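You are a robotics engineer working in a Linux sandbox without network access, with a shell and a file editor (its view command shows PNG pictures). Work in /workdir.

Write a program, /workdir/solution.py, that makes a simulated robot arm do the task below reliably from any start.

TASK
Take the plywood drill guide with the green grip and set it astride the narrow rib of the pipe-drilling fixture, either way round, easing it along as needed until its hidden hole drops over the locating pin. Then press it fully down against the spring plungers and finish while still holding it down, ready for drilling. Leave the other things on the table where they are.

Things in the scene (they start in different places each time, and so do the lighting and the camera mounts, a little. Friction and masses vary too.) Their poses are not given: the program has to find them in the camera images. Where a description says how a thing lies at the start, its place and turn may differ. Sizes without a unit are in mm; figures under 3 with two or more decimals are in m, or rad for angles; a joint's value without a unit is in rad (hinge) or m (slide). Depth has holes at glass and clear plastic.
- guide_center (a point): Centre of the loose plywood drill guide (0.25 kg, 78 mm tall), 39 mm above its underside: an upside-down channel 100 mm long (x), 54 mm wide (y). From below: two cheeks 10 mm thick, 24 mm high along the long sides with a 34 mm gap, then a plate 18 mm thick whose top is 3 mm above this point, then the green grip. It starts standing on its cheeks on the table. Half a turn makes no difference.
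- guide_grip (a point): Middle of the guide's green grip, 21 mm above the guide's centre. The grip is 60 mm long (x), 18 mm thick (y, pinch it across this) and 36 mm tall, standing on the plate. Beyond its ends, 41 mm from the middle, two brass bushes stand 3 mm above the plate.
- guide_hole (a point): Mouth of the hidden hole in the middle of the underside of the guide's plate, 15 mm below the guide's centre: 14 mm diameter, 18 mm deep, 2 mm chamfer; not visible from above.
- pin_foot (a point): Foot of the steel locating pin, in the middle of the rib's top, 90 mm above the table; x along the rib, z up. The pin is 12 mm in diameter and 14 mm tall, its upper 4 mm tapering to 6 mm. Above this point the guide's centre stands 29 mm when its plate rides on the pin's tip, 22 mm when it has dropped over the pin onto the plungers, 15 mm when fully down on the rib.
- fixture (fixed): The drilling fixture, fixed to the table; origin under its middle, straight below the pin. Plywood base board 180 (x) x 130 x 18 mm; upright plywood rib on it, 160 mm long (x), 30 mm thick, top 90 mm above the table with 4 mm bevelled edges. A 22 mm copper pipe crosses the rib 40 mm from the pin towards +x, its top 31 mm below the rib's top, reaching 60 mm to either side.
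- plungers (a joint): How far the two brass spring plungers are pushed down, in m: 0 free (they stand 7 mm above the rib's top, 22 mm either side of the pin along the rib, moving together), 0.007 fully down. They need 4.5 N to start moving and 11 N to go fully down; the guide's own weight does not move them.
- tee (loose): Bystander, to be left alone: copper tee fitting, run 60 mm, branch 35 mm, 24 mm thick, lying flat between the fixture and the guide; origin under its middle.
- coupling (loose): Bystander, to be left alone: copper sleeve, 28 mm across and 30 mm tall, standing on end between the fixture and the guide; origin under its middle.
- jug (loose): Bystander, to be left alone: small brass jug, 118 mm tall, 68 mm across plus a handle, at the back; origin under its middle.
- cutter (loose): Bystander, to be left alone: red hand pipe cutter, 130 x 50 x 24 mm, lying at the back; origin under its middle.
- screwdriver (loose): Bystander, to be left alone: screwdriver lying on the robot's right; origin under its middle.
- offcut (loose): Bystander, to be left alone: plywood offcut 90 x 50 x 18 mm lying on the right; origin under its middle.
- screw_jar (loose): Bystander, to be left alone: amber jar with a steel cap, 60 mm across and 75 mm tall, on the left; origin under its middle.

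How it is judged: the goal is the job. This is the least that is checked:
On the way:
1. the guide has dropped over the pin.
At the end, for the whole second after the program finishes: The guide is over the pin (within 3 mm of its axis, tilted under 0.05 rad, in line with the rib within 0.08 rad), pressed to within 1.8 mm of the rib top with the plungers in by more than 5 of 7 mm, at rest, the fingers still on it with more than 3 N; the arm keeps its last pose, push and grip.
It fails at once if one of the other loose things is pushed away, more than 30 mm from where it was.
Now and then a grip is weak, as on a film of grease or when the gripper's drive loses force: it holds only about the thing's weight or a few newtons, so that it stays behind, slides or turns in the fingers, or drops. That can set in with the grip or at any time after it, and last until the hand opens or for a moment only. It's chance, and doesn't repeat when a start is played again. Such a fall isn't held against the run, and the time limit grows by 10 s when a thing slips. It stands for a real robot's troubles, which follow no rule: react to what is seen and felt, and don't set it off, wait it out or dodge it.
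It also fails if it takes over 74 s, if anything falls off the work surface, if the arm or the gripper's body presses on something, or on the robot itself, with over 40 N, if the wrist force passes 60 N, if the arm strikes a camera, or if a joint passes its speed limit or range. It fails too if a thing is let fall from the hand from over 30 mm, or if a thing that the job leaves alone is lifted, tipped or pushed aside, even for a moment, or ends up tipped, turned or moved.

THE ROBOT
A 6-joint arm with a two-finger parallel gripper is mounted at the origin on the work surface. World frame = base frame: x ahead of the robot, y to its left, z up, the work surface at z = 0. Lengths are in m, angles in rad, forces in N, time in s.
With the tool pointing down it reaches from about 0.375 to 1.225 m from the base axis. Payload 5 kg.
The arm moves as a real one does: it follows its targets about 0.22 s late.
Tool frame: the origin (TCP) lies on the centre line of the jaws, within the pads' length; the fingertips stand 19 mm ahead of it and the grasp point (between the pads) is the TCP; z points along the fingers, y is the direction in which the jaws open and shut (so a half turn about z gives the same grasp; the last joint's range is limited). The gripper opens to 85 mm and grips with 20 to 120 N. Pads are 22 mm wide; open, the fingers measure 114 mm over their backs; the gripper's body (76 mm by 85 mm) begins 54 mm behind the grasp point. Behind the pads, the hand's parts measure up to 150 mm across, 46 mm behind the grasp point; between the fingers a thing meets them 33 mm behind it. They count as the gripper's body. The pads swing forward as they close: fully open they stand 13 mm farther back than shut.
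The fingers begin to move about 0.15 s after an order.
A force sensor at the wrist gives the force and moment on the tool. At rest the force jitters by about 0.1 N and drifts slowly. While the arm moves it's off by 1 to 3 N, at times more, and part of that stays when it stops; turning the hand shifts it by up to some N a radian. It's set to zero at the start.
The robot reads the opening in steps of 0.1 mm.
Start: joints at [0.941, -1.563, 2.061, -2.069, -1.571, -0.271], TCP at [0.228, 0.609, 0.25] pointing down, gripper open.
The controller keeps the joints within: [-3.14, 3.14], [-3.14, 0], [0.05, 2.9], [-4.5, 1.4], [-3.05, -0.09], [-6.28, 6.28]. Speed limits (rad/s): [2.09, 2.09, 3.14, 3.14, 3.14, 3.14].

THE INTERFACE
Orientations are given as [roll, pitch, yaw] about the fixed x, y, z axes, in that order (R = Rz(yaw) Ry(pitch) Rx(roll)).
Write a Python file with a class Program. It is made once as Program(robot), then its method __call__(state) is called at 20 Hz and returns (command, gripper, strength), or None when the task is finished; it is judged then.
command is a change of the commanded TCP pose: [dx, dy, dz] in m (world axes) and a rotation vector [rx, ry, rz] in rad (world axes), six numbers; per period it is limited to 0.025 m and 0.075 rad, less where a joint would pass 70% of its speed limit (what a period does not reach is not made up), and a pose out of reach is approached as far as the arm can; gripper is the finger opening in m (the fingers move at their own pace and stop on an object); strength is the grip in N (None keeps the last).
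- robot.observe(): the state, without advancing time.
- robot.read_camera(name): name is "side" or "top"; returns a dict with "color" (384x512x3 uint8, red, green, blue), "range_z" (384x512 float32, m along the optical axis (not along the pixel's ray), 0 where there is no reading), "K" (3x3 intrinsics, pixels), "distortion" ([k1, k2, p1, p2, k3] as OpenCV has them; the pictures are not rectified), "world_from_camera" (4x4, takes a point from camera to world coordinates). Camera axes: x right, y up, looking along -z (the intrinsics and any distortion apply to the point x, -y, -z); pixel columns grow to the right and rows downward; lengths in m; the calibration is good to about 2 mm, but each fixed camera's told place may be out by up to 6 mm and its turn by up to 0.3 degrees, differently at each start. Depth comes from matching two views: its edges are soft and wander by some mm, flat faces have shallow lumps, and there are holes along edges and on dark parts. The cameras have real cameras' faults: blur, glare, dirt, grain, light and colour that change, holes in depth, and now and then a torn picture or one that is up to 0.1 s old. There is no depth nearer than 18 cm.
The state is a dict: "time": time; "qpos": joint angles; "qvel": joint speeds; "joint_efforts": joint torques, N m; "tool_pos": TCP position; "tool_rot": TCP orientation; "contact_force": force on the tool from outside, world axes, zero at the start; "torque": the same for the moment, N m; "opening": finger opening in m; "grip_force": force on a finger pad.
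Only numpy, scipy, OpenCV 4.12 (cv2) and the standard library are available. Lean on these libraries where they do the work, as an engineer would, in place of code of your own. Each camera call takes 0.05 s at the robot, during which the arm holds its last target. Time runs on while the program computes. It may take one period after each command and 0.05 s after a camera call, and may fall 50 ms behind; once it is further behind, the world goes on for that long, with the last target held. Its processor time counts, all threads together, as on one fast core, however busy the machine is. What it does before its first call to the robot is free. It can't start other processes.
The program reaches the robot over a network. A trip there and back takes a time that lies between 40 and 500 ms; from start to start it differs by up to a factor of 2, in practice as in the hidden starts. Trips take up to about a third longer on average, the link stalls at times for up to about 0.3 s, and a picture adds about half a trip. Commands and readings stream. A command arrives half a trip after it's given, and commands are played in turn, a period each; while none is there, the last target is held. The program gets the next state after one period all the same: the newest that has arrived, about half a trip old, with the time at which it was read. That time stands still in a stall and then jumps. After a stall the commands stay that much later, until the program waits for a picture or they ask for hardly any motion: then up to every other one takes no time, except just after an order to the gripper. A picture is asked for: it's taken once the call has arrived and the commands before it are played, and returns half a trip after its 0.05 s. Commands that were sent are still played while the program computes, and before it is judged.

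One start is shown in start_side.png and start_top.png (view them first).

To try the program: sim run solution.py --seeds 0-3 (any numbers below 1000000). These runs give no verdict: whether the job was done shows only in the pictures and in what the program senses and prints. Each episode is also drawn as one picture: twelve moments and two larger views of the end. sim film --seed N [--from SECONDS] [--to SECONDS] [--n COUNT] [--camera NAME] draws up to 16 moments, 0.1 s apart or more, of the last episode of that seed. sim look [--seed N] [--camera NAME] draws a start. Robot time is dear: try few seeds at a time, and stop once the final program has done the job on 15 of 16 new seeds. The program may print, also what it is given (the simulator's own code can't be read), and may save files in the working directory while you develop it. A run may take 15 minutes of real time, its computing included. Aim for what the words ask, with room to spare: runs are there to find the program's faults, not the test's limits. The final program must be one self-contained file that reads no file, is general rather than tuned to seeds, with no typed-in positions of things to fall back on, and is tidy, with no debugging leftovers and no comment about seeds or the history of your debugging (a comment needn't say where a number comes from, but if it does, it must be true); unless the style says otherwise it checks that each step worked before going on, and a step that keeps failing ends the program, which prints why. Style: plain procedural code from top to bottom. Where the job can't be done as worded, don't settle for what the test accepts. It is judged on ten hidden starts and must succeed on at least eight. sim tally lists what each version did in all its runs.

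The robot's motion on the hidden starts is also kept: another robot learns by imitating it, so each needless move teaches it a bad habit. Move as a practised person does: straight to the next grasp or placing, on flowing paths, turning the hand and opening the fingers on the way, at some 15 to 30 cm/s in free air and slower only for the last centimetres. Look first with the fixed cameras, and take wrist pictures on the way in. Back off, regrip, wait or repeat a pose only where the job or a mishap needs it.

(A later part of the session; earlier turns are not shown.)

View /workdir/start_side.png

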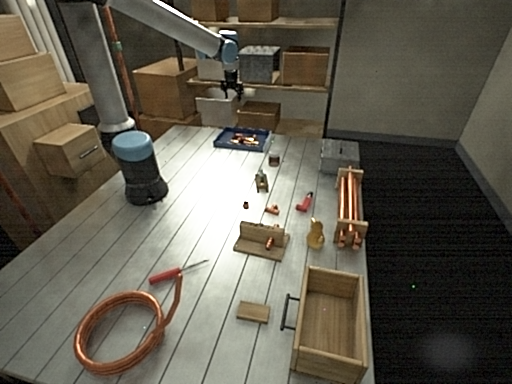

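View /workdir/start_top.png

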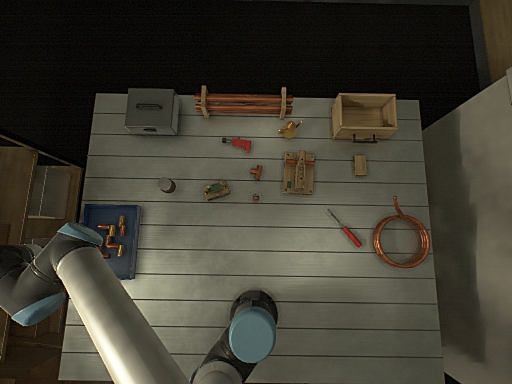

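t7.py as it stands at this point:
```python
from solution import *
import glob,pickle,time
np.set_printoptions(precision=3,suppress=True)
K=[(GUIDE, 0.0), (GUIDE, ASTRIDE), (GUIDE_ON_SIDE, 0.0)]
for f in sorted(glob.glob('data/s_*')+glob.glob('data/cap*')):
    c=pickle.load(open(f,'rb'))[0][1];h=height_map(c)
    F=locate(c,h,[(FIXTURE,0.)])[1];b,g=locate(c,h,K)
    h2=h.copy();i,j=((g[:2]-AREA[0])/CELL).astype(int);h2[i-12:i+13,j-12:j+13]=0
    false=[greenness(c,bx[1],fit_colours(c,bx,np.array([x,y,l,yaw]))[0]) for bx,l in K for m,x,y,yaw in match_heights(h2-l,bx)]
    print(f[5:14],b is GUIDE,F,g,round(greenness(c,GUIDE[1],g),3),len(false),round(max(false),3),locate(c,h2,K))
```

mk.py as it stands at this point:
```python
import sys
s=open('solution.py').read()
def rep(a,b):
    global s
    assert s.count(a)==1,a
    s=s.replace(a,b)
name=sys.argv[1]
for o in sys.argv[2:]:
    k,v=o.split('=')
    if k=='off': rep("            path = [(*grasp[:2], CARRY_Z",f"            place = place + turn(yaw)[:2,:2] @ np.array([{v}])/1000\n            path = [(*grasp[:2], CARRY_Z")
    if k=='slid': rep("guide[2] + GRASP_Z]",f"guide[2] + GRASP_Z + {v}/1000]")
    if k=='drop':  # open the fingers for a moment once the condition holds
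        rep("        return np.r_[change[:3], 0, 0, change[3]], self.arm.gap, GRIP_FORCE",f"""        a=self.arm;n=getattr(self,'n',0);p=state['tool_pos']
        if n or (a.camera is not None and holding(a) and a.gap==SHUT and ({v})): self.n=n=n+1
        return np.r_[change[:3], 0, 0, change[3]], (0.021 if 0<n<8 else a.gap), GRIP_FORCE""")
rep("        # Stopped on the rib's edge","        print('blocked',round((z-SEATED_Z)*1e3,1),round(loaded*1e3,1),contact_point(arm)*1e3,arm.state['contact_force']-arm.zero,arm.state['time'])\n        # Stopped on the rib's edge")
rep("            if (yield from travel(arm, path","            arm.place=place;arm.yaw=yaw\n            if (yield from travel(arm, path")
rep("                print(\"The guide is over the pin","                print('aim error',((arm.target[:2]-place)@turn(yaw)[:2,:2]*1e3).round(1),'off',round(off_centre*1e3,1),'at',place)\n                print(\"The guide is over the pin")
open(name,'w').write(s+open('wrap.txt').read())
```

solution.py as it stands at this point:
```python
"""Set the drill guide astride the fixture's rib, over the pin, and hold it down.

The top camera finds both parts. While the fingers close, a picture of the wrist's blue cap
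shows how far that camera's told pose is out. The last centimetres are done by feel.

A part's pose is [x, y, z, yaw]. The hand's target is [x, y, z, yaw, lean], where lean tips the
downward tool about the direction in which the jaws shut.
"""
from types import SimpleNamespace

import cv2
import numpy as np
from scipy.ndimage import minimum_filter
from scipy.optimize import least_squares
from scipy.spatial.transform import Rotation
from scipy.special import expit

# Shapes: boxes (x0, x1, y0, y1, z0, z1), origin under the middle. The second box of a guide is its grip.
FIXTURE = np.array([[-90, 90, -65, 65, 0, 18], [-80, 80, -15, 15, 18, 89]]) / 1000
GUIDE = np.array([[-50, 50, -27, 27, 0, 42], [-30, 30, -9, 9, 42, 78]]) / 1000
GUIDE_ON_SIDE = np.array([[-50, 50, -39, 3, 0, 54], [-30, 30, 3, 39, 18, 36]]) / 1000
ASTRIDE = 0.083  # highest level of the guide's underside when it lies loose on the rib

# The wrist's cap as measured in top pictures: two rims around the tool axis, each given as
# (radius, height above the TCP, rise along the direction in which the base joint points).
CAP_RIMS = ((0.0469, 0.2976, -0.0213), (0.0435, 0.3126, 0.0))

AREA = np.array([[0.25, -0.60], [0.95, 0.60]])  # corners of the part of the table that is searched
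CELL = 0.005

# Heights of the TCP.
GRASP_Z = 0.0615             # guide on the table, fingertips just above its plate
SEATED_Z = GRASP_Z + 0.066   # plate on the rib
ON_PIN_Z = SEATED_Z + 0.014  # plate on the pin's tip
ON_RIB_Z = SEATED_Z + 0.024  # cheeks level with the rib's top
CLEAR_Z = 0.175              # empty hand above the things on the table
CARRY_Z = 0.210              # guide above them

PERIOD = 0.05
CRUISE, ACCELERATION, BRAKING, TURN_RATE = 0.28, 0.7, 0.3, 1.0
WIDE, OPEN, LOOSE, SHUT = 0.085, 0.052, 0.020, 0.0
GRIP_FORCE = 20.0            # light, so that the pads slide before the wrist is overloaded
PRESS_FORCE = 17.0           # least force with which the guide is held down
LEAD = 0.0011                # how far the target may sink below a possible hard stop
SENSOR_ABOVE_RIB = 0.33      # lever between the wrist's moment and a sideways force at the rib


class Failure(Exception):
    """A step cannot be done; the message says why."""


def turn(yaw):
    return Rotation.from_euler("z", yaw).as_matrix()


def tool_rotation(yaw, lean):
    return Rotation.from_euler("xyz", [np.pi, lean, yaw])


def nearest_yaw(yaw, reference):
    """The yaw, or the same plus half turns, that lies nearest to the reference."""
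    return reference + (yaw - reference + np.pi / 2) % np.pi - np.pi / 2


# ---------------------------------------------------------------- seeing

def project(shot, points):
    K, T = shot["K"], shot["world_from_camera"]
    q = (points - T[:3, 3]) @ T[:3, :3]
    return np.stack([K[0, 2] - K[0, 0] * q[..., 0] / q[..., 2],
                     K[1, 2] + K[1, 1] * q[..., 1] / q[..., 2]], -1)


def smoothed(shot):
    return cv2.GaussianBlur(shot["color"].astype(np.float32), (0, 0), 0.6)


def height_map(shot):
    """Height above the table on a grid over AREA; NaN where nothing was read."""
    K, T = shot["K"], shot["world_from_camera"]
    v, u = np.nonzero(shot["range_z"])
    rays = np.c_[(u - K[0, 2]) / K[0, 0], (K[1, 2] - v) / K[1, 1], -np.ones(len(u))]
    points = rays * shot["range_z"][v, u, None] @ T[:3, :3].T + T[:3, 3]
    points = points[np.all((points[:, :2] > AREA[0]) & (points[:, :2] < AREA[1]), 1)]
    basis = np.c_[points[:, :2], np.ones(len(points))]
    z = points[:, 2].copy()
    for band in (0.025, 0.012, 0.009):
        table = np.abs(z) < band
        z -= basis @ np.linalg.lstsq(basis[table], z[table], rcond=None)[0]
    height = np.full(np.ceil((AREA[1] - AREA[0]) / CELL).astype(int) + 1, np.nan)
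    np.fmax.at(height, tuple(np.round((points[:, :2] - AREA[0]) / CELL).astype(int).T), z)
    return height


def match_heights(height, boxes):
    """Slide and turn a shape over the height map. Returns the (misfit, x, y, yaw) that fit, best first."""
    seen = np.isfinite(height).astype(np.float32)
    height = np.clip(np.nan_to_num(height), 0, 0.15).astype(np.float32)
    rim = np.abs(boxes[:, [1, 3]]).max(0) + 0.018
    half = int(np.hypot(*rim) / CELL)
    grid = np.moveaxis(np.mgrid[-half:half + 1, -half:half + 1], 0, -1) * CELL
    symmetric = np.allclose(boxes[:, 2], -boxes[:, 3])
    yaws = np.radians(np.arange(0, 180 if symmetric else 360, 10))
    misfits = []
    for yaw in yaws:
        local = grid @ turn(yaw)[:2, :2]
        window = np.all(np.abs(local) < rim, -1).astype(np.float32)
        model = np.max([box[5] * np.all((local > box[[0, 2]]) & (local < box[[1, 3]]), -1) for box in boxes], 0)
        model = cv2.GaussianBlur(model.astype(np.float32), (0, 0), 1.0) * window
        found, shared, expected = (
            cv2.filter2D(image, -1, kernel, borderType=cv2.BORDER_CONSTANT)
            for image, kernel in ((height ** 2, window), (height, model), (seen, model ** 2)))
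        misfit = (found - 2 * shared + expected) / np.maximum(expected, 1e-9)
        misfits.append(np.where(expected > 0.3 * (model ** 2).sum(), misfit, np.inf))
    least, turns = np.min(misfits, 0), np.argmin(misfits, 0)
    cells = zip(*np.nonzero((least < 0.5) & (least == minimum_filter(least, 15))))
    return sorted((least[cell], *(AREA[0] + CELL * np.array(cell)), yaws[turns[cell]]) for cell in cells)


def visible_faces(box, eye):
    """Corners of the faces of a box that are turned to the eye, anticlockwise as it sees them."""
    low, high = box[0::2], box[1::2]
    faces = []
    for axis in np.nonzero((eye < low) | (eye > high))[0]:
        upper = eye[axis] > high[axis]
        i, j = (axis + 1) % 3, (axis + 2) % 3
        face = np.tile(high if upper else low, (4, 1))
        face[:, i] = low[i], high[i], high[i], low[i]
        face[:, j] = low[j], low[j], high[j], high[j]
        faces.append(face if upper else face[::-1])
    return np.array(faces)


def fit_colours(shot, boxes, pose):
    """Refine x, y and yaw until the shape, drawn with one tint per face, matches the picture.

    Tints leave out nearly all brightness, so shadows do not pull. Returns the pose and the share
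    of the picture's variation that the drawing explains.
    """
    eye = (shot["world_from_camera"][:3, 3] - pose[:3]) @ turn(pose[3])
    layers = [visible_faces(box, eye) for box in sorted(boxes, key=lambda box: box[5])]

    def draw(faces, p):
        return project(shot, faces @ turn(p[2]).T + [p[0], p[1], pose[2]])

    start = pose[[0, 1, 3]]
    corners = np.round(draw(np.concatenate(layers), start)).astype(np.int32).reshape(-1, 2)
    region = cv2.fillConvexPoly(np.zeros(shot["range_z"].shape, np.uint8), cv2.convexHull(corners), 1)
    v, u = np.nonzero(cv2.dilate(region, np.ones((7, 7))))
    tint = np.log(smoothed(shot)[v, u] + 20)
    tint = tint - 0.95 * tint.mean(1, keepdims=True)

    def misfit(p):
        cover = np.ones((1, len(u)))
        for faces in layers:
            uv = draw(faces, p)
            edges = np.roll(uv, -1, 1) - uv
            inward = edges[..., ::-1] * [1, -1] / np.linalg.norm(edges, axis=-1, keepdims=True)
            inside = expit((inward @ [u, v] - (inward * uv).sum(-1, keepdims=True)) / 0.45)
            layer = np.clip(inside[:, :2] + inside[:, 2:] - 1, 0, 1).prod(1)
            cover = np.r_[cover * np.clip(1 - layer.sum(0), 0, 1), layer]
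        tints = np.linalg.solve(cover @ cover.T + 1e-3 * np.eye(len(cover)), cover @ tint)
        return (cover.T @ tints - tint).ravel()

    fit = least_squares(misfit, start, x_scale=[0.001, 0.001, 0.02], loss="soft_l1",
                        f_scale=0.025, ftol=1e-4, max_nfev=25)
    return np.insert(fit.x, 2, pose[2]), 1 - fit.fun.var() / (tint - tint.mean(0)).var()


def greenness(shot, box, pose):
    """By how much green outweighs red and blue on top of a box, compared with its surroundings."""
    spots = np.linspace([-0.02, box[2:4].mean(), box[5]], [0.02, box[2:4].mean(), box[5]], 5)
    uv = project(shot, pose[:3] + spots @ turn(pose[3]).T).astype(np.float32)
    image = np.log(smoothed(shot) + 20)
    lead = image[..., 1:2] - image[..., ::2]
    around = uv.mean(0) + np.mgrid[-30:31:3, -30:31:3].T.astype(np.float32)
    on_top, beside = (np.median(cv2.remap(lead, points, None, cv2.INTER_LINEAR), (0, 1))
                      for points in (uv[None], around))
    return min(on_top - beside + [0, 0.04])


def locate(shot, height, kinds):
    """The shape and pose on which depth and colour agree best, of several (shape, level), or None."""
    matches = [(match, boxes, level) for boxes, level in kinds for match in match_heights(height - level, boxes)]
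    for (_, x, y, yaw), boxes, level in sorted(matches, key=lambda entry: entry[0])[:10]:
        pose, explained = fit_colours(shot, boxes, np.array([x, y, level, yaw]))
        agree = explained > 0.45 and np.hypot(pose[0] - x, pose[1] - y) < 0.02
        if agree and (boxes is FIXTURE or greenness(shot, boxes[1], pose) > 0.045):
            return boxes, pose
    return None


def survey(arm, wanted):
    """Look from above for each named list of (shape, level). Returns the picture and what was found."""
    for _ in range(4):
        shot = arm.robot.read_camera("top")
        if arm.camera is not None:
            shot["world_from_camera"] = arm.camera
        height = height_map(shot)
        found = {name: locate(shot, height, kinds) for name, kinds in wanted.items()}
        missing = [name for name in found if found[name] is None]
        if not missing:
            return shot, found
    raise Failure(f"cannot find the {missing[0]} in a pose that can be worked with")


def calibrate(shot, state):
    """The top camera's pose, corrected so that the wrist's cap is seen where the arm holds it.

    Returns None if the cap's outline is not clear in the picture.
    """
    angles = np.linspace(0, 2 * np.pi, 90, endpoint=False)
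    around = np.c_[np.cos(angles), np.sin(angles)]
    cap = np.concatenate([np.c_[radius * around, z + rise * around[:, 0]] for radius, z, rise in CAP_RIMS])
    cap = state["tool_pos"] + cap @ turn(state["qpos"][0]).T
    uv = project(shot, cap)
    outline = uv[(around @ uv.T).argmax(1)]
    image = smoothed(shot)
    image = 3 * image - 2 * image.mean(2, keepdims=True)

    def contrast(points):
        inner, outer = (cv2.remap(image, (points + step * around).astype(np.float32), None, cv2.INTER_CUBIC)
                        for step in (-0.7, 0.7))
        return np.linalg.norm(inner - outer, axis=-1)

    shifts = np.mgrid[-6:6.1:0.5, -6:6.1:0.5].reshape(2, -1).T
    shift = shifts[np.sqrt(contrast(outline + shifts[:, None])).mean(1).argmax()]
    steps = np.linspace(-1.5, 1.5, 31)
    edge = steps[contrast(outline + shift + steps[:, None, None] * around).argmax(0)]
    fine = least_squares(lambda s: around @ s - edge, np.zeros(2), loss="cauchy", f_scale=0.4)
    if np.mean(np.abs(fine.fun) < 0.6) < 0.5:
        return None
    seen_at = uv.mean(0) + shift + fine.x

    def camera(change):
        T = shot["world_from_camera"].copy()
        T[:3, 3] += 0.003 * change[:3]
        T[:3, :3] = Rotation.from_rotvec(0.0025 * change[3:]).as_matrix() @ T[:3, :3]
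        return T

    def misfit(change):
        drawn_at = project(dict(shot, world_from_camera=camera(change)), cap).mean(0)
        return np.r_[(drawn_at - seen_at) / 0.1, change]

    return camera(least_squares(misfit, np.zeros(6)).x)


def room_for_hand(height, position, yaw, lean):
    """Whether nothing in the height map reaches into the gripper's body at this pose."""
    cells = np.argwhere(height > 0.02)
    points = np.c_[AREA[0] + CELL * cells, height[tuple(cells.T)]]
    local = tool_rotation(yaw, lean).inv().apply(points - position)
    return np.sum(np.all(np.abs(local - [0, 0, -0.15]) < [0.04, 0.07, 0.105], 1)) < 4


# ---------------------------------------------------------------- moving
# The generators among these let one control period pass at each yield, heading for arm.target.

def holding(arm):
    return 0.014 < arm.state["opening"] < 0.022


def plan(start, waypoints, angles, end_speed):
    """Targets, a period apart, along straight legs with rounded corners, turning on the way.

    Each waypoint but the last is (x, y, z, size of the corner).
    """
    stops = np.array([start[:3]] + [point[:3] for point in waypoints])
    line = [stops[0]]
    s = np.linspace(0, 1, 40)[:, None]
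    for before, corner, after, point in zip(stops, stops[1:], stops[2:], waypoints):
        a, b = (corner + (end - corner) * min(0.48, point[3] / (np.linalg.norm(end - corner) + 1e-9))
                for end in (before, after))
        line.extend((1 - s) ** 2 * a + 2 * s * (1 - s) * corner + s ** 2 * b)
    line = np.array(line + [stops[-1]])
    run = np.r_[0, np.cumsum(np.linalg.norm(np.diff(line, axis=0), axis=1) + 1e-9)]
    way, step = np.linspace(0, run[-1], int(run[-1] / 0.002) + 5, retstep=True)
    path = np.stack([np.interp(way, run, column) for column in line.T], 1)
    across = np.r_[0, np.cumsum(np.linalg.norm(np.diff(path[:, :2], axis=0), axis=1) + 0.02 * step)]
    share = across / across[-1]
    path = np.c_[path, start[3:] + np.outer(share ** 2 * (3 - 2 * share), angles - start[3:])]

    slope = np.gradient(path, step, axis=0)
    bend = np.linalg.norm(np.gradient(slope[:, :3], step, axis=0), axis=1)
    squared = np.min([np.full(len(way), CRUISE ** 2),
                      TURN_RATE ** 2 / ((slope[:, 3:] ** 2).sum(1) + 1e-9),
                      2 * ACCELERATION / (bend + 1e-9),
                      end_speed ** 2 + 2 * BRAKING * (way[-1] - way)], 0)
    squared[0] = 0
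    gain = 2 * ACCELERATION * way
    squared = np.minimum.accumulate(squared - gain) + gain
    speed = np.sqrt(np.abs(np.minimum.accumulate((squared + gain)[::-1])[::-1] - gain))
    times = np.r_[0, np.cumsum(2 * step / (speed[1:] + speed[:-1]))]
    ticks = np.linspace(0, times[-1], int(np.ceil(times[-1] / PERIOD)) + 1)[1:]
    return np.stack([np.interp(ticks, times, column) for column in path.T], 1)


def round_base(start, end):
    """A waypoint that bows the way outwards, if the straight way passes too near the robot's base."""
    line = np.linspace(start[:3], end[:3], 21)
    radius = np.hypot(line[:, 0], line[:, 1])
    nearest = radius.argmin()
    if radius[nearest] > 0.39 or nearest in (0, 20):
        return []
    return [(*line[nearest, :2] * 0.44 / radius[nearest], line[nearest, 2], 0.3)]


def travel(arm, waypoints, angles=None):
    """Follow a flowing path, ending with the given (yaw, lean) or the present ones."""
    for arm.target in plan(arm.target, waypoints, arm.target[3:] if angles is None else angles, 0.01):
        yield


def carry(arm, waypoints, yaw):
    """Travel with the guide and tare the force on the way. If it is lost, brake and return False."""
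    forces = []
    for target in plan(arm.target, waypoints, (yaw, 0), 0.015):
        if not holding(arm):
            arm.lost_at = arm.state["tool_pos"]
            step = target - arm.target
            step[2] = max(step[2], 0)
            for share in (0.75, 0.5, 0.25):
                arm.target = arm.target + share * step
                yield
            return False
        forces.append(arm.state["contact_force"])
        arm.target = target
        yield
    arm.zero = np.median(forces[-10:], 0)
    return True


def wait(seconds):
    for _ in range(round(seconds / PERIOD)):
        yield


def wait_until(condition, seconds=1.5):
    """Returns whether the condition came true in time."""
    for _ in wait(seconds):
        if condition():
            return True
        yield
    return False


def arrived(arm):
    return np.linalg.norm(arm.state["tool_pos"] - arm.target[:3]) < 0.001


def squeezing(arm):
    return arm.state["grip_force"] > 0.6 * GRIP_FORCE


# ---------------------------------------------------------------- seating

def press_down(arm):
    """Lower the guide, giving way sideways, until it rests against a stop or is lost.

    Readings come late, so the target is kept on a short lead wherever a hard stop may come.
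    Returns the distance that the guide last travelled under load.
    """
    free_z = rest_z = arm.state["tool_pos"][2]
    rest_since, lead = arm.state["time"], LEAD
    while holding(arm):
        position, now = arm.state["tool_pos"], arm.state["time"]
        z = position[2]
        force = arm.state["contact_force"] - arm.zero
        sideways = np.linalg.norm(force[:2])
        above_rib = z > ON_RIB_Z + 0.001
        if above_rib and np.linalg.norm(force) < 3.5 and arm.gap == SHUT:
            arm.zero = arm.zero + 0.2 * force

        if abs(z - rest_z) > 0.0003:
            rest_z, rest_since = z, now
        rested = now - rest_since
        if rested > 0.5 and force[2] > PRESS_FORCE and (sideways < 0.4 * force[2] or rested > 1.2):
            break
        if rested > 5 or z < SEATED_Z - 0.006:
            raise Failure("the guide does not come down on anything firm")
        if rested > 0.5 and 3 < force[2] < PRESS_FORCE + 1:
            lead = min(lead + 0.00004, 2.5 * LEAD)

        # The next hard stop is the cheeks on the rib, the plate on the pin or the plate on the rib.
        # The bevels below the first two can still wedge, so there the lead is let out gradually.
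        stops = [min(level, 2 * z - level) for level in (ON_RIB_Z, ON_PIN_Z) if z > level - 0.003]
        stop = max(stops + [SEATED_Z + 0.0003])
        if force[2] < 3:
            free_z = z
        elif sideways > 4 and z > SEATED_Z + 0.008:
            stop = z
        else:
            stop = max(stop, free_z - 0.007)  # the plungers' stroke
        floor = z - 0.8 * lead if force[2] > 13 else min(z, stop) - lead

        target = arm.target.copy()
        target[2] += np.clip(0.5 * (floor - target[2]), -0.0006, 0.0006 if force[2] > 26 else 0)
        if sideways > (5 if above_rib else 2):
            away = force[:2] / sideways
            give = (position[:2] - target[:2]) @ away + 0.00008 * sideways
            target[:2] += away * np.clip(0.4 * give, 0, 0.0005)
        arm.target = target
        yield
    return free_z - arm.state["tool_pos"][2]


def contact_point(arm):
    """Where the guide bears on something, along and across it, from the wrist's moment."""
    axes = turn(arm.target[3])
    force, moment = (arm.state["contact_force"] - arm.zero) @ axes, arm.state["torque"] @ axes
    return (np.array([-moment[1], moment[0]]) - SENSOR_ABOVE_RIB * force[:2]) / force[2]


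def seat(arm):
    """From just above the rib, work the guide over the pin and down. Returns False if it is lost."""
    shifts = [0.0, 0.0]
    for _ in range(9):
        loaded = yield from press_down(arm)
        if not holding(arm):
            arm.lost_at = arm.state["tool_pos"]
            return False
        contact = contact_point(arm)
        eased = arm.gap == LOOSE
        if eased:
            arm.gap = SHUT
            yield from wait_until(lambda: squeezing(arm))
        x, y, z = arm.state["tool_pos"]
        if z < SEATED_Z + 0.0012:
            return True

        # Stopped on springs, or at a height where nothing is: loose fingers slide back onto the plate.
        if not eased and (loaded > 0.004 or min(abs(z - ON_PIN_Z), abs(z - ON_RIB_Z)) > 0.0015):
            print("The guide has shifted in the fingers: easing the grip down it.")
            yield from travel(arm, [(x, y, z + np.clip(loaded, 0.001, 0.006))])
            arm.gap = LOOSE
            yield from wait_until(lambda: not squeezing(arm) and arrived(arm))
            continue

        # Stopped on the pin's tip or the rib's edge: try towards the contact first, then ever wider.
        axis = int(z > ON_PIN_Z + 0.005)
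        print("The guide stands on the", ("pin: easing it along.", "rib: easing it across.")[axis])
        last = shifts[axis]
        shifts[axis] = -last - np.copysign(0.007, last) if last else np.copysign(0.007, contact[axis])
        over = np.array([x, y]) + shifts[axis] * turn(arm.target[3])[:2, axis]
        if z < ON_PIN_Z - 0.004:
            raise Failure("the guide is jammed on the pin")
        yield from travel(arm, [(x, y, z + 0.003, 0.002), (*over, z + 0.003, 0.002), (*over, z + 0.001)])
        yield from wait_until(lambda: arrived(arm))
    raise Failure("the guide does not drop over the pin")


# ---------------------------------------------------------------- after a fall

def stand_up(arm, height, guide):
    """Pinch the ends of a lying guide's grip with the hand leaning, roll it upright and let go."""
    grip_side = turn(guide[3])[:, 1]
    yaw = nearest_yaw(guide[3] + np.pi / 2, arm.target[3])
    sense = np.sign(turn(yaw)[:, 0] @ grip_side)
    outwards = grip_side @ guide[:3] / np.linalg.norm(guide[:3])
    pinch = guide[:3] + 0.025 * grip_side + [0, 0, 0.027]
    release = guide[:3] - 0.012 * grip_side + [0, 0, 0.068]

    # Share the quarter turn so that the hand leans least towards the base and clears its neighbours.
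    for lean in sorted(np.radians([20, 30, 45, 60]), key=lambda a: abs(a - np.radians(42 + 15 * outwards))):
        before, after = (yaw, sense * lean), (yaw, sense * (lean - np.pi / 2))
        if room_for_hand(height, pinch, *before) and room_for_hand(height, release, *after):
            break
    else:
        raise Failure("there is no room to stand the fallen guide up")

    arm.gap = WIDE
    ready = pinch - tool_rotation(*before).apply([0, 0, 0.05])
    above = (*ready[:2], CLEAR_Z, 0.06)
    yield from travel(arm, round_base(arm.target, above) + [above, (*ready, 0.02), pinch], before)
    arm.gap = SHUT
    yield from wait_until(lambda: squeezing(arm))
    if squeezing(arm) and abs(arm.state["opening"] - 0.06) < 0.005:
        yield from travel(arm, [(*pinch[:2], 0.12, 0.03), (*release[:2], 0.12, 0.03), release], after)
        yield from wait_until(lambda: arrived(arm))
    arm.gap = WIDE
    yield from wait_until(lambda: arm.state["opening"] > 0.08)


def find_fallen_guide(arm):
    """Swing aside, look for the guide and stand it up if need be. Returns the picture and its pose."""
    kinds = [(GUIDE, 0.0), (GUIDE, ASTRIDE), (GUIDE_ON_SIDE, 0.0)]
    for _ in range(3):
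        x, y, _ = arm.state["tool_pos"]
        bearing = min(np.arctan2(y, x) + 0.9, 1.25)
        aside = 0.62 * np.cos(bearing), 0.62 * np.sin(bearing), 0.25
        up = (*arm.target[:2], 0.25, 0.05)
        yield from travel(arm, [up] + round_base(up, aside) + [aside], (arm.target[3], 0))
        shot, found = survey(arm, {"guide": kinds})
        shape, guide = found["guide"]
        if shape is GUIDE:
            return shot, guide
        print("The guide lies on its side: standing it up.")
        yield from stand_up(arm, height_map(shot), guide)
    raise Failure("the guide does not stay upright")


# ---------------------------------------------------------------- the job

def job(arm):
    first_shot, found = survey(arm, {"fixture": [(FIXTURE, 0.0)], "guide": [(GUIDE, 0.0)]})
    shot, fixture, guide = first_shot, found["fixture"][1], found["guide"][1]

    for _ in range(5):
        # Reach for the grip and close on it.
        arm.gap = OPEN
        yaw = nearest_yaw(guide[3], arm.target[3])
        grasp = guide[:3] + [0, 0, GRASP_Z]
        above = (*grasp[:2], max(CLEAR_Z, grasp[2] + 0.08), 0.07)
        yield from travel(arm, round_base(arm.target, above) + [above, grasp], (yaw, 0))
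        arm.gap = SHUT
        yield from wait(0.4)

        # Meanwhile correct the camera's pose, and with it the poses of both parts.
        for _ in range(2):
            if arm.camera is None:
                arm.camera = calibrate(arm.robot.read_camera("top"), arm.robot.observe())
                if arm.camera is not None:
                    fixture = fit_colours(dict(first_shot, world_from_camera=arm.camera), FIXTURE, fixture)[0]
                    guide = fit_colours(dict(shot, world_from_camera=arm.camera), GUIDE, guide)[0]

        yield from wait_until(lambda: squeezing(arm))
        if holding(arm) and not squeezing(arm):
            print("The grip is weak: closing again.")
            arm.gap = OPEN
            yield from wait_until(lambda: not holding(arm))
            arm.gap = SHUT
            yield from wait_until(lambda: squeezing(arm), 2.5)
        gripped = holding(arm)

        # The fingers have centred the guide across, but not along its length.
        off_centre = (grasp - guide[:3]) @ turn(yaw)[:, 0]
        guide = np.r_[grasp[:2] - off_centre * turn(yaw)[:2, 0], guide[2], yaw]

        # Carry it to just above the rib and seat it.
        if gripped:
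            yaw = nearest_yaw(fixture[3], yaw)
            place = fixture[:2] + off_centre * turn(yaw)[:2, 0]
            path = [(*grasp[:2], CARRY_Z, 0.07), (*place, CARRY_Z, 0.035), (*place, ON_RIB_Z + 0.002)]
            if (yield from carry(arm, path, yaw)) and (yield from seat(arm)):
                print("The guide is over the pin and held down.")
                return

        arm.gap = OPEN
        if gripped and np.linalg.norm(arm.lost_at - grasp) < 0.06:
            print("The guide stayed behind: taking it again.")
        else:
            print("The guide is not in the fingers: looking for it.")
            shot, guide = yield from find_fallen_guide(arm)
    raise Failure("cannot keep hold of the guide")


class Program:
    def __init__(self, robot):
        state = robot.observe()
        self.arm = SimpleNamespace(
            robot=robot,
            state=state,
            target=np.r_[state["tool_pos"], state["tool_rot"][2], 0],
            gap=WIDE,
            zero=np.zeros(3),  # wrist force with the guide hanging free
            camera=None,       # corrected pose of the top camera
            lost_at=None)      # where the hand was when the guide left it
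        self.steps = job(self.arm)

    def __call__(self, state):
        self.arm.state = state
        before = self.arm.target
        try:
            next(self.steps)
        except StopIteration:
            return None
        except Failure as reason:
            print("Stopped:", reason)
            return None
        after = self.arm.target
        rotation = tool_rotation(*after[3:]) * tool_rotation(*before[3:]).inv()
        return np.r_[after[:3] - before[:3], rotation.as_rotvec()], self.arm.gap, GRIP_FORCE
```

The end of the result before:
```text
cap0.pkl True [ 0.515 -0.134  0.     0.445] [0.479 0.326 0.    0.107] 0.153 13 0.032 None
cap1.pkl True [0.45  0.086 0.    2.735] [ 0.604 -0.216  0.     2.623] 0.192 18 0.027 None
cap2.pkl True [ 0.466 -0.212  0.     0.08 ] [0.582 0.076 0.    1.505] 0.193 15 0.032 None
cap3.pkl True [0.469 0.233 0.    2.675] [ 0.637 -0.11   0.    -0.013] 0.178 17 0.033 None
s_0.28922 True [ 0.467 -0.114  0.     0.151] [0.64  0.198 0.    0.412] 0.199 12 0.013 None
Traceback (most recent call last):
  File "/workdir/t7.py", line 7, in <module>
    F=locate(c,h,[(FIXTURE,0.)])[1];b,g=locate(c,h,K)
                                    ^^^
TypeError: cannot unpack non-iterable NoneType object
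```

```bash
cd /workdir; cat > t9.py <<'E'
import glob,pickle
g={};exec(open('solution.py').read().replace("return min(on_top - beside + [0, 0.04])","return on_top-beside"),g);globals().update(g)
np.set_printoptions(precision=2,suppress=True,linewidth=200)
K=[(GUIDE, 0.0), (GUIDE, ASTRIDE), (GUIDE_ON_SIDE, 0.0)]
for f in sorted(glob.glob('data/s_*')+glob.glob('data/cap*')+glob.glob('data/r_*')):
    c=pickle.load(open(f,'rb'));c=c[0][0][1] if 'r_' in f else c[0][1];h=height_map(c)
    m,x,y,yaw=match_heights(h,GUIDE)[0];p=fit_colours(c,GUIDE,np.array([x,y,0,yaw]))[0]
    h2=h.copy();i,j=((p[:2]-AREA[0])/CELL).astype(int);h2[i-12:i+13,j-12:j+13]=0
    F=[]
    for bx,l in K:
      for m,x,y,yaw in match_heights(h2-l,bx):
        q,e=fit_colours(c,bx,np.array([x,y,l,yaw]));gr=greenness(c,bx[1],q)
        if gr[0]>.03 and e>.45 and np.hypot(q[0]-x,q[1]-y)<.02:F.append(np.r_[gr,e,m])
    print(f[5:14],greenness(c,GUIDE[1],p),'|',*F)
E
python3 t9.py
```

```text
cap0.pkl [0.21 0.11] | [0.03 0.   0.63 0.47] [ 0.04 -0.01  0.6   0.46]
cap1.pkl [0.29 0.15] | [ 0.04 -0.01  0.55  0.29]
cap2.pkl [0.26 0.15] | [ 0.03 -0.01  0.53  0.34] [ 0.05 -0.01  0.61  0.4 ]
cap3.pkl [0.28 0.14] | [ 0.04 -0.01  0.74  0.48]
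r_0.28472 [0.21 0.11] | [0.03 0.   0.63 0.47] [ 0.04 -0.01  0.6   0.46]
r_0.28878 [0.27 0.15] |
r_0.29221 [0.29 0.15] | [ 0.04 -0.01  0.52  0.32]
r_0.29468 [0.17 0.09] |
r_0.29615 [0.29 0.15] | [ 0.04 -0.01  0.55  0.29]
r_0.30822 [0.26 0.15] |
r_0.30825 [0.26 0.15] | [ 0.05 -0.01  0.62  0.4 ]
r_0.30826 [0.26 0.15] | [ 0.04 -0.01  0.56  0.4 ]
r_0.30918 [0.26 0.15] | [ 0.03 -0.01  0.53  0.34] [ 0.05 -0.01  0.61  0.4 ]
r_0.32256 [0.28 0.11] |
s_0.28922 [0.23 0.16] |
s_0.29168 [ 0.16 -0.  ] |
s_0.29214 [0.29 0.14] | [ 0.17 -0.2   0.5   0.49]
s_0.29228 [0.27 0.16] | [ 0.07 -0.06  0.63  0.5 ]
s_0.29563 [0.21 0.14] | [ 0.16 -0.23  0.45  0.44]
s_0.29566 [0.26 0.15] |
s_0.30431 [0.24 0.13] |
s_0.30538 [0.25 0.15] |
s_0.30674 [0.27 0.15] | [ 0.03 -0.01  0.56  0.28]
s_0.30747 [0.31 0.15] |
s_0.31588 [0.15 0.1 ] |
s_0.31643 [0.22 0.09] | [ 0.06 -0.15  0.77  0.48]
s_0.31656 [0.31 0.16] | [ 0.03 -0.01  0.52  0.34]
s_0.31710 [0.24 0.1 ] |
s_0.31830 [0.21 0.12] |
s_0.31901 [0.27 0.14] |
s_0.32068 [0.27 0.15] | [ 0.03 -0.03  0.47  0.27]
s_0.32125 [0.24 0.13] | [ 0.04 -0.1   0.46  0.46] [ 0.06 -0.01  0.75  0.47]
s_0.32153 [0.27 0.16] |
s_0.32273 [0.22 0.13] |
```

```bash
cd /workdir; python3 - <<'E'
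s=open('solution.py').read()
def rep(a,b):
    global s
    assert s.count(a)==1,a
    s=s.replace(a,b)
rep('''def greenness(shot, box, pose):
    """By how much green outweighs red and blue on top of a box, compared with its surroundings."""''','''def is_green(shot, box, pose):
    """Whether the top of a box, beside its surroundings, is much more green than red and not blue."""''')
rep("    return min(on_top - beside + [0, 0.04])","    return np.all(on_top - beside > [0.085, -0.08])")
rep("greenness(shot, boxes[1], pose) > 0.045","is_green(shot, boxes[1], pose)")
open('solution.py','w').write(s)
m=open('mk.py').read()
m=m.replace('''rep("guide[2] + GRASP_Z]",f"guide[2] + GRASP_Z + {v}/1000]")''','''rep("[0, 0, GRASP_Z]",f"[0, 0, GRASP_Z + {v}/1000]")
    if k=='lean': rep("[above, grasp], (yaw, 0))",f"[above, grasp], (yaw, {v}))"); rep("if arm.camera is None:\\n                arm.camera = cal","if False:\\n                arm.camera = cal")''')
m=m.replace("return np.r_[change[:3], 0, 0, change[3]]","return np.r_[after[:3] - before[:3], rotation.as_rotvec()]").replace("yield from travel(arm, path","yield from carry(arm, path").replace("# Stopped on the rib's edge","# Stopped on springs")
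open('mk.py','w').write(m)
E
sed -i 's/    false=.*//; s/,round(greenness.*locate(c,h2,K))/,locate(c,h2,K))/' t7.py; python3 t7.py | awk '{print $1,$2,$NF}' | tr '\n' ';'
python3 mk.py devB.py "drop=p[2]>0.19"; python3 mk.py devC.py "drop=hasattr(a,'place') and np.linalg.norm(a.target[:2]-a.place)<0.003"; sim run devB.py --seeds 7-9; sim run devC.py --seeds 7-8
```

```text
cap0.pkl True None;cap1.pkl True None;cap2.pkl True None;cap3.pkl True None;s_0.28922 True None;s_0.29168 True None;s_0.29214 True None;s_0.29228 True None;s_0.29563 True None;s_0.29566 True None;s_0.30431 True None;s_0.30538 True None;s_0.30674 True None;s_0.30747 True None;s_0.31588 True None;s_0.31643 True None;s_0.31656 True None;s_0.31710 True None;s_0.31830 True None;s_0.31901 True None;s_0.32068 True None;s_0.32125 True None;s_0.32153 True None;s_0.32273 True None;seed 7: ran (26.02 s, 0.86 s of it while the program computed)
  peaks (forces smoothed over 0.04 s; joint_speed as a share of its limit): {'wrist_N': 56.96, 'joint_speed': 0.4}
  printed:
    The guide stayed behind: taking it again.
    The guide is not in the fingers: looking for it.
    aim error [-2.1  0.2] off 0.0 at [ 0.5284 -0.1658]
    The guide is over the pin and held down.
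    data/r_0.28152.pkl END height 0.2 mm F [-8.1  5.5 26.7] open 17.8 grip 25 shots 3
seed 8: ran (39.41 s, 1.46 s of it while the program computed)
  peaks (forces smoothed over 0.04 s; joint_speed as a share of its limit): {'wrist_N': 51.69, 'joint_speed': 0.54}
  printed:
    The guide stayed behind: taking it again.
    The guide is not in the fingers: looking for it.
    The guide lies on its side: standing it up.
    aim error [0.4 0. ] off 0.0 at [0.5071 0.1845]
    The guide is over the pin and held down.
    data/r_0.31668.pkl END height 0.2 mm F [-9.8 -2.2 25.4] open 17.8 grip 23 shots 4
seed 9: ran (42.37 s, 1.94 s of it while the program computed)
  peaks (forces smoothed over 0.04 s; joint_speed as a share of its limit): {'wrist_N': 20.91, 'joint_speed': 0.58}
  printed:
    The guide is not in the fingers: looking for it.
    The guide lies on its side: standing it up.
    The guide is not in the fingers: looking for it.
    aim error [ 0.2 -0.1] off 0.0 at [ 0.5092 -0.2411]
    The guide is over the pin and held down.
    data/r_0.29509.pkl END height 0.3 mm F [-5.2  3.6 21.6] open 17.8 grip 24 shots 5
seed 7 drawn, picture: /workdir/pics/film_50_7.png
seed 8 drawn, picture: /workdir/pics/film_50_8.png
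seed 9 drawn, picture: /workdir/pics/film_50_9.png
3 run
seed 7: stopped at 7.14 s: the force at the wrist passed 60 N (7.14 s, 0.26 s of it while the program computed)
  peaks (forces smoothed over 0.04 s; joint_speed as a share of its limit): {'wrist_N': 66.77, 'joint_speed': 0.24}
seed 8: stopped at 8.96 s: the force at the wrist passed 60 N (8.96 s, 0.26 s of it while the program computed)
  peaks (forces smoothed over 0.04 s; joint_speed as a share of its limit): {'wrist_N': 67.83, 'joint_speed': 0.29}
seed 7 drawn, picture: /workdir/pics/film_52_7.png
seed 8 drawn, picture: /workdir/pics/film_52_8.png
2 run
```

```bash
cd /workdir; cat > pk.py <<'E'
import pickle,sys,numpy as np,subprocess
shots,log=pickle.load(open(f'data/r_{sys.argv[1]}.pkl','rb'))
i=np.argmax([np.linalg.norm(s['contact_force']) for c,s,g,z in log]);t=log[i][1]['time']
subprocess.run(['python3','lg.py',sys.argv[1],str(t-1.2),'1',str(t+.8)])
E
python3 pk.py 0.28152; echo; python3 pk.py 0.31668; sim film --seed 7 --from 5.8 --to 7.2 --n 12
```

View /workdir/pics/film_52_8.png

```text
22.65 cmd [-0.4  0.3 -0.3] pos [0.6 0.1 0.6] F [-17.2   3.7  29.2] T [10.5 42.4 -0.4] 17.8 25
22.68 cmd [-0.6  0.3 -0.3] pos [0.6 0.1 0.6] F [-17.6   3.5  29.9] T [10.7 43.7 -0.4] 17.8 25
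22.72 cmd [-0.7  0.4 -0.3] pos [0.6 0.1 0.6] F [-17.9   3.6  30.4] T [11.  44.1 -0.2] 17.8 25
22.80 cmd [-0.7  0.4 -0.3] pos [0.6 0.  0.6] F [-17.8   3.7  31.2] T [11.1 44.7 -0.4] 17.8 26
22.85 cmd [-0.8  0.4 -0.3] pos [0.6 0.1 0.6] F [-17.8   3.9  30.7] T [10.6 43.8 -0.3] 17.8 26
22.90 cmd [-0.8  0.4 -0.3] pos [0.5 0.1 0.6] F [-15.7   3.6  28.8] T [10.  38.4 -0.2] 17.8 25
22.94 cmd [-0.8  0.4 -0.3] pos [0.5 0.1 0.6] F [-12.7   2.9  25.7] T [ 8.7 30.1 -0.3] 17.8 25
22.99 cmd [-0.8  0.4 -0.3] pos [0.5 0.1 0.6] F [-8.3  2.3 21.4] T [ 6.7 18.7 -0.3] 17.8 24
23.05 cmd [-0.8  0.4 -0.3] pos [0.4 0.1 0.6] F [-4.   1.6 16.8] T [ 4.8  6.6 -0.6] 17.8 24
23.10 cmd [-0.8  0.4 -0.3] pos [0.4 0.1 0.6] F [-0.9  1.3 13.9] T [ 3.6 -0.9 -0.4] 17.8 23
23.14 cmd [-0.8  0.4 -0.5] pos [0.3 0.1 0.6] F [ 0.   0.8 12.4] T [ 2.3 -4.2 -0.3] 17.8 23
23.18 cmd [-0.8  0.4 -0.6] pos [0.3 0.1 0.6] F [ 1.1  0.6 11.7] T [ 1.7 -7.3 -0.2] 17.8 23
23.25 cmd [-0.3  0.4 -0.7] pos [0.2 0.1 0.5] F [ 2.5  0.3 10.2] T [  0.8 -10.2  -0.1] 17.8 23
23.28 cmd [-0.1  0.5 -0.7] pos [0.2 0.1 0.6] F [2.7 0.3 9.9] T [  0.7 -10.9  -0.2] 17.8 23
23.32 cmd [ 0.1  0.5 -0.8] pos [0.2 0.1 0.5] F [2.9 0.2 9.9] T [  0.7 -11.5  -0.3] 17.8 23
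23.39 cmd [ 0.2  0.5 -0.8] pos [0.2 0.1 0.5] F [ 2.9  0.2 10. ] T [  0.6 -11.7  -0.3] 17.8 23
23.45 cmd [ 0.3  0.5 -0.9] pos [0.2 0.1 0.5] F [ 2.4  0.3 10.7] T [  1.  -10.2  -0.2] 17.8 23
23.49 cmd [ 0.3  0.5 -0.9] pos [0.1 0.1 0.5] F [ 0.7  0.4 12.4] T [ 1.  -6.5 -0.3] 17.8 23
23.55 cmd [ 0.1  0.5 -0.9] pos [0.2 0.2 0.4] F [-5.1  1.1 19.3] T [ 2.9  8.3 -0.4] 17.8 24
23.57 cmd [-0.1  0.6 -0.9] pos [0.2 0.2 0.4] F [-6.9  1.3 21.7] T [ 3.6 13.9 -0.2] 17.8 24
23.65 cmd [-0.4  0.6 -0.9] pos [0.3 0.2 0.3] F [-16.3   1.6  30.8] T [ 4.7 38.7 -0.4] 17.8 26
23.68 cmd [-0.7  0.6 -0.9] pos [0.3 0.2 0.3] F [-20.2   1.9  35.5] T [ 5.5 49.  -0.3] 17.8 26
23.75 cmd [-1.   0.7 -0.9] pos [0.4 0.2 0.2] F [-24.3   2.1  39.8] T [ 5.6 60.7 -0.4] 17.8 27
23.80 cmd [-1.3  0.7 -0.9] pos [0.4 0.2 0.2] F [-25.5   1.7  40.3] T [ 4.9 64.3 -0.5] 17.8 27
23.84 cmd [-1.4  0.7 -0.9] pos [0.4 0.2 0.2] F [-26.5   1.8  41.8] T [ 5.5 66.6 -0.6] 17.8 27
23.89 cmd [-1.5  0.7 -0.9] pos [0.4 0.2 0.2] F [-24.9   1.6  40.5] T [ 4.8 62.7 -0.5] 17.8 27
23.94 cmd [-1.5  0.7 -0.9] pos [0.4 0.2 0.2] F [-20.6   1.1  35.8] T [ 2.9 50.9 -0.3] 17.8 27
24.00 cmd [-1.5  0.7 -0.9] pos [0.3 0.2 0.2] F [-13.5   0.2  28.6] T [-0.4 32.1 -0.5] 17.8 25
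24.05 cmd [-1.5  0.7 -0.9] pos [0.2 0.2 0.2] F [-7.3 -0.9 22.4] T [-2.9 15.3 -0.4] 17.8 25
24.10 cmd [-1.5  0.7 -0.9] pos [0.2 0.2 0.3] F [-2.  -1.5 17. ] T [-4.2  1.6 -0.5] 17.8 24
24.15 cmd [-1.2  0.3 -0.9] pos [0.1 0.2 0.2] F [ 1.4 -1.7 13.9] T [-5.  -7.9 -0.4] 17.8 23
24.19 cmd [-0.7  0.1 -1. ] pos [0.  0.2 0.2] F [ 3.6 -1.4 12.3] T [ -4.5 -12.9  -0.5] 17.8 23
24.25 cmd [-0.3  0.1 -1.1] pos [-0.1  0.2  0.2] F [ 3.7 -0.6 12.3] T [ -2.8 -13.8  -0.5] 17.8 23
24.30 cmd [-0.2  0.  -1.2] pos [-0.1  0.3  0.2] F [ 3.9 -0.9 12.5] T [ -2.4 -14.7  -0.4] 17.8 23
24.35 cmd [-0.1  0.  -1.2] pos [-0.2  0.3  0.2] F [ 3.9 -0.6 12.5] T [ -2.2 -14.4  -0.3] 17.8 23
24.40 cmd [-0.   0.  -1.3] pos [-0.2  0.3  0.2] F [ 3.2 -0.3 12.7] T [ -2.  -13.2  -0.4] 17.8 23
24.43 cmd [ 0.   0.  -1.3] pos [-0.2  0.3  0.2] F [ 3.5 -0.4 12.8] T [ -0.8 -13.2  -0.5] 17.8 23
24.48 cmd [ 0.   0.  -1.3] pos [-0.2  0.2  0.2] F [ 0.7  0.9 15.6] T [ 2.7 -6.3 -0.2] 17.8 24
24.55 cmd [ 0.   0.  -1.3] pos [-0.1  0.1  0.2] F [-9.3  3.1 26.7] T [ 9.9 19.1  0.2] 17.8 25

20.19 cmd [104.8 236.7 -12.5] pos [113.1 229.9  -8.7] F [-7.6  1.1 -4.3] T [6.5 8.6 1.1] 59.4 22
20.23 cmd [103.5 237.8 -15. ] pos [112.6 230.3  -8.7] F [-7.7  1.2 -5.3] T [7.3 9.5 1. ] 59.4 22
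20.28 cmd [102.1 239.  -19.2] pos [112.  230.8  -8.8] F [-6.9  0.9 -3.7] T [ 8.  10.5  0.9] 59.4 22
20.32 cmd [101.  239.8 -25.3] pos [111.5 231.2  -8.8] F [-6.9  1.8 -4.2] T [ 8.4 11.2  1. ] 59.4 22
20.37 cmd [100.7 240.1 -32. ] pos [110.9 231.7  -9. ] F [-8.1  2.1 -4.7] T [ 9.2 12.1  0.9] 59.4 22
20.44 cmd [100.7 240.1 -38. ] pos [109.8 232.6  -9.4] F [-5.6 -0.8 -6.1] T [10.3 13.4  0.9] 59.4 22
20.48 cmd [100.7 240.1 -43.3] pos [109.2 233.1  -9.7] F [-5.7 -0.9 -6. ] T [10.8 14.1  1.1] 59.4 22
20.52 cmd [100.7 240.1 -47.8] pos [108.5 233.6 -10.1] F [-6.2  0.1 -7.1] T [11.3 14.8  1.1] 59.4 22
20.52 cmd [100.7 240.1 -51.6] pos [108.5 233.6 -10.1] F [-6.2  0.1 -7.1] T [11.3 14.8  1.1] 59.4 22
20.52 cmd [100.7 240.1 -54.7] pos [108.5 233.6 -10.1] F [-6.2  0.1 -7.1] T [11.3 14.8  1.1] 59.4 22
20.52 cmd [100.7 240.1 -57. ] pos [108.5 233.6 -10.1] F [-6.2  0.1 -7.1] T [11.3 14.8  1.1] 59.4 22
20.52 cmd [100.7 240.1 -58.4] pos [108.5 233.6 -10.1] F [-6.2  0.1 -7.1] T [11.3 14.8  1.1] 59.4 22
20.79 cmd [100.7 240.1 -59.5] pos [102.8 238.4 -20.6] F [-6.9  1.8 -9.2] T [15.  19.5  0.9] 59.4 22
20.83 cmd [100.7 240.1 -59.5] pos [102.2 238.9 -23.9] F [-7.8  1.3 -8.8] T [15.5 20.2  0.8] 59.4 22
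20.87 cmd [100.7 240.1 -59.5] pos [101.9 239.2 -26. ] F [-7.3 -0.3 -8.4] T [15.3 20.4  0.7] 59.4 22
20.91 cmd [100.7 240.1 -59.5] pos [101.5 239.5 -27.9] F [-7.1  0.7 -8. ] T [15.2 19.9  0.9] 59.4 22
20.97 cmd [100.7 240.1 -59.5] pos [101.2 239.8 -30.2] F [-6.4  1.  -6.9] T [14.2 19.   0.8] 59.4 22
21.01 cmd [100.7 240.1 -59.5] pos [100.9 239.9 -32.4] F [-5.9  0.9 -6.1] T [14.1 18.8  0.8] 59.4 22
21.03 cmd [100.7 240.1 -59.5] pos [100.8 240.  -33.9] F [-5.8  0.1 -7.7] T [14.1 18.7  0.8] 59.4 22
21.13 cmd [100.7 240.1 -59.5] pos [100.7 240.1 -41.3] F [-6.4  0.4 -7.9] T [14.7 19.4  0.7] 59.4 22
21.19 cmd [100.7 240.1 -59.5] pos [100.7 240.1 -45.8] F [-6.7  1.1 -7.8] T [14.7 19.5  0.8] 59.4 22
21.24 cmd [100.7 240.1 -59.5] pos [100.7 240.1 -49.2] F [-7.   0.6 -7.8] T [14.9 19.6  0.9] 59.4 22
21.29 cmd [100.7 240.1 -59.5] pos [100.7 240.1 -52.2] F [-6.3  0.6 -7.7] T [15.  19.7  0.8] 59.4 22
21.30 cmd [100.7 240.1 -59.5] pos [100.7 240.1 -52.6] F [-6.5 -0.1 -8. ] T [14.7 19.4  0.7] 59.4 23
21.35 cmd [100.7 240.1 -59.5] pos [100.7 240.  -54. ] F [-6.4 -4.6 48.8] T [-73.4 -80.7  -6.6] 59.4 25
21.43 cmd [100.7 240.1 -59.5] pos [100.3 240.4 -55.8] F [-13.8   1.8  38.2] T [-55.3 -58.2  -7.6] 59.4 26
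21.46 cmd [100.7 240.1 -59.5] pos [100.2 240.5 -56.3] F [-9.3 -1.3 37. ] T [-51.8 -56.3  -7.7] 59.4 26
21.52 cmd [100.7 240.1 -59.5] pos [100.1 240.5 -57. ] F [-11.1  -0.1  43.6] T [-62.5 -67.3  -8.1] 59.4 26
21.57 cmd [100.7 240.1 -59.5] pos [100.1 240.6 -57.3] F [-12.3   0.6  47.1] T [-67.2 -73.3  -8.4] 59.4 27
21.64 cmd [100.7 240.1 -59.5] pos [100.  240.6 -57.5] F [-13.1   1.6  35.2] T [-48.6 -52.6  -8.1] 59.4 26
21.68 cmd [100.7 240.1 -59.5] pos [100.  240.6 -57.7] F [-12.3   0.3  43.3] T [-60.5 -67.3  -8.1] 59.4 27
21.73 cmd [100.7 240.1 -59.5] pos [100.  240.6 -57.7] F [-12.4   0.9  43.3] T [-60.4 -66.9  -8.2] 59.4 27
21.78 cmd [100.7 240.1 -59.5] pos [100.  240.7 -57.7] F [-12.4   0.9  44.1] T [-61.4 -68.1  -8.2] 59.4 27
21.82 cmd [100.7 240.1 -59.5] pos [100.  240.6 -57.8] F [-12.5   0.8  44.3] T [-61.8 -68.6  -8.2] 59.4 27
21.87 cmd [100.7 240.1 -59.5] pos [100.  240.7 -57.7] F [-12.4   0.8  44.4] T [-62.1 -69.1  -8.3] 59.4 27
21.93 cmd [100.7 240.1 -59.5] pos [100.  240.7 -57.7] F [-12.5   0.8  44.4] T [-62.5 -69.3  -8.3] 59.4 27
21.99 cmd [100.7 240.1 -59.5] pos [100.  240.7 -57.8] F [-12.4   0.7  44.9] T [-62.6 -69.5  -8.4] 59.4 27
22.01 cmd [100.7 240.1 -59.5] pos [100.  240.7 -57.7] F [-12.7   0.9  44.7] T [-62.8 -69.5  -8.3] 59.4 27
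22.06 cmd [100.7 240.1 -59.5] pos [100.  240.7 -57.8] F [-12.5   0.7  44.9] T [-62.6 -69.7  -8.3] 59.4 27
22.08 cmd [100.7 240.1 -59.5] pos [100.  240.7 -57.7] F [-12.7   0.7  44.7] T [-62.8 -69.7  -8.3] 59.4 27
22.13 cmd [100.7 240.1 -59.5] pos [100.  240.7 -57.8] F [-12.4   0.8  44.8] T [-62.7 -69.9  -8.4] 59.4 27
picture: /workdir/pics/part_0_7.png
```

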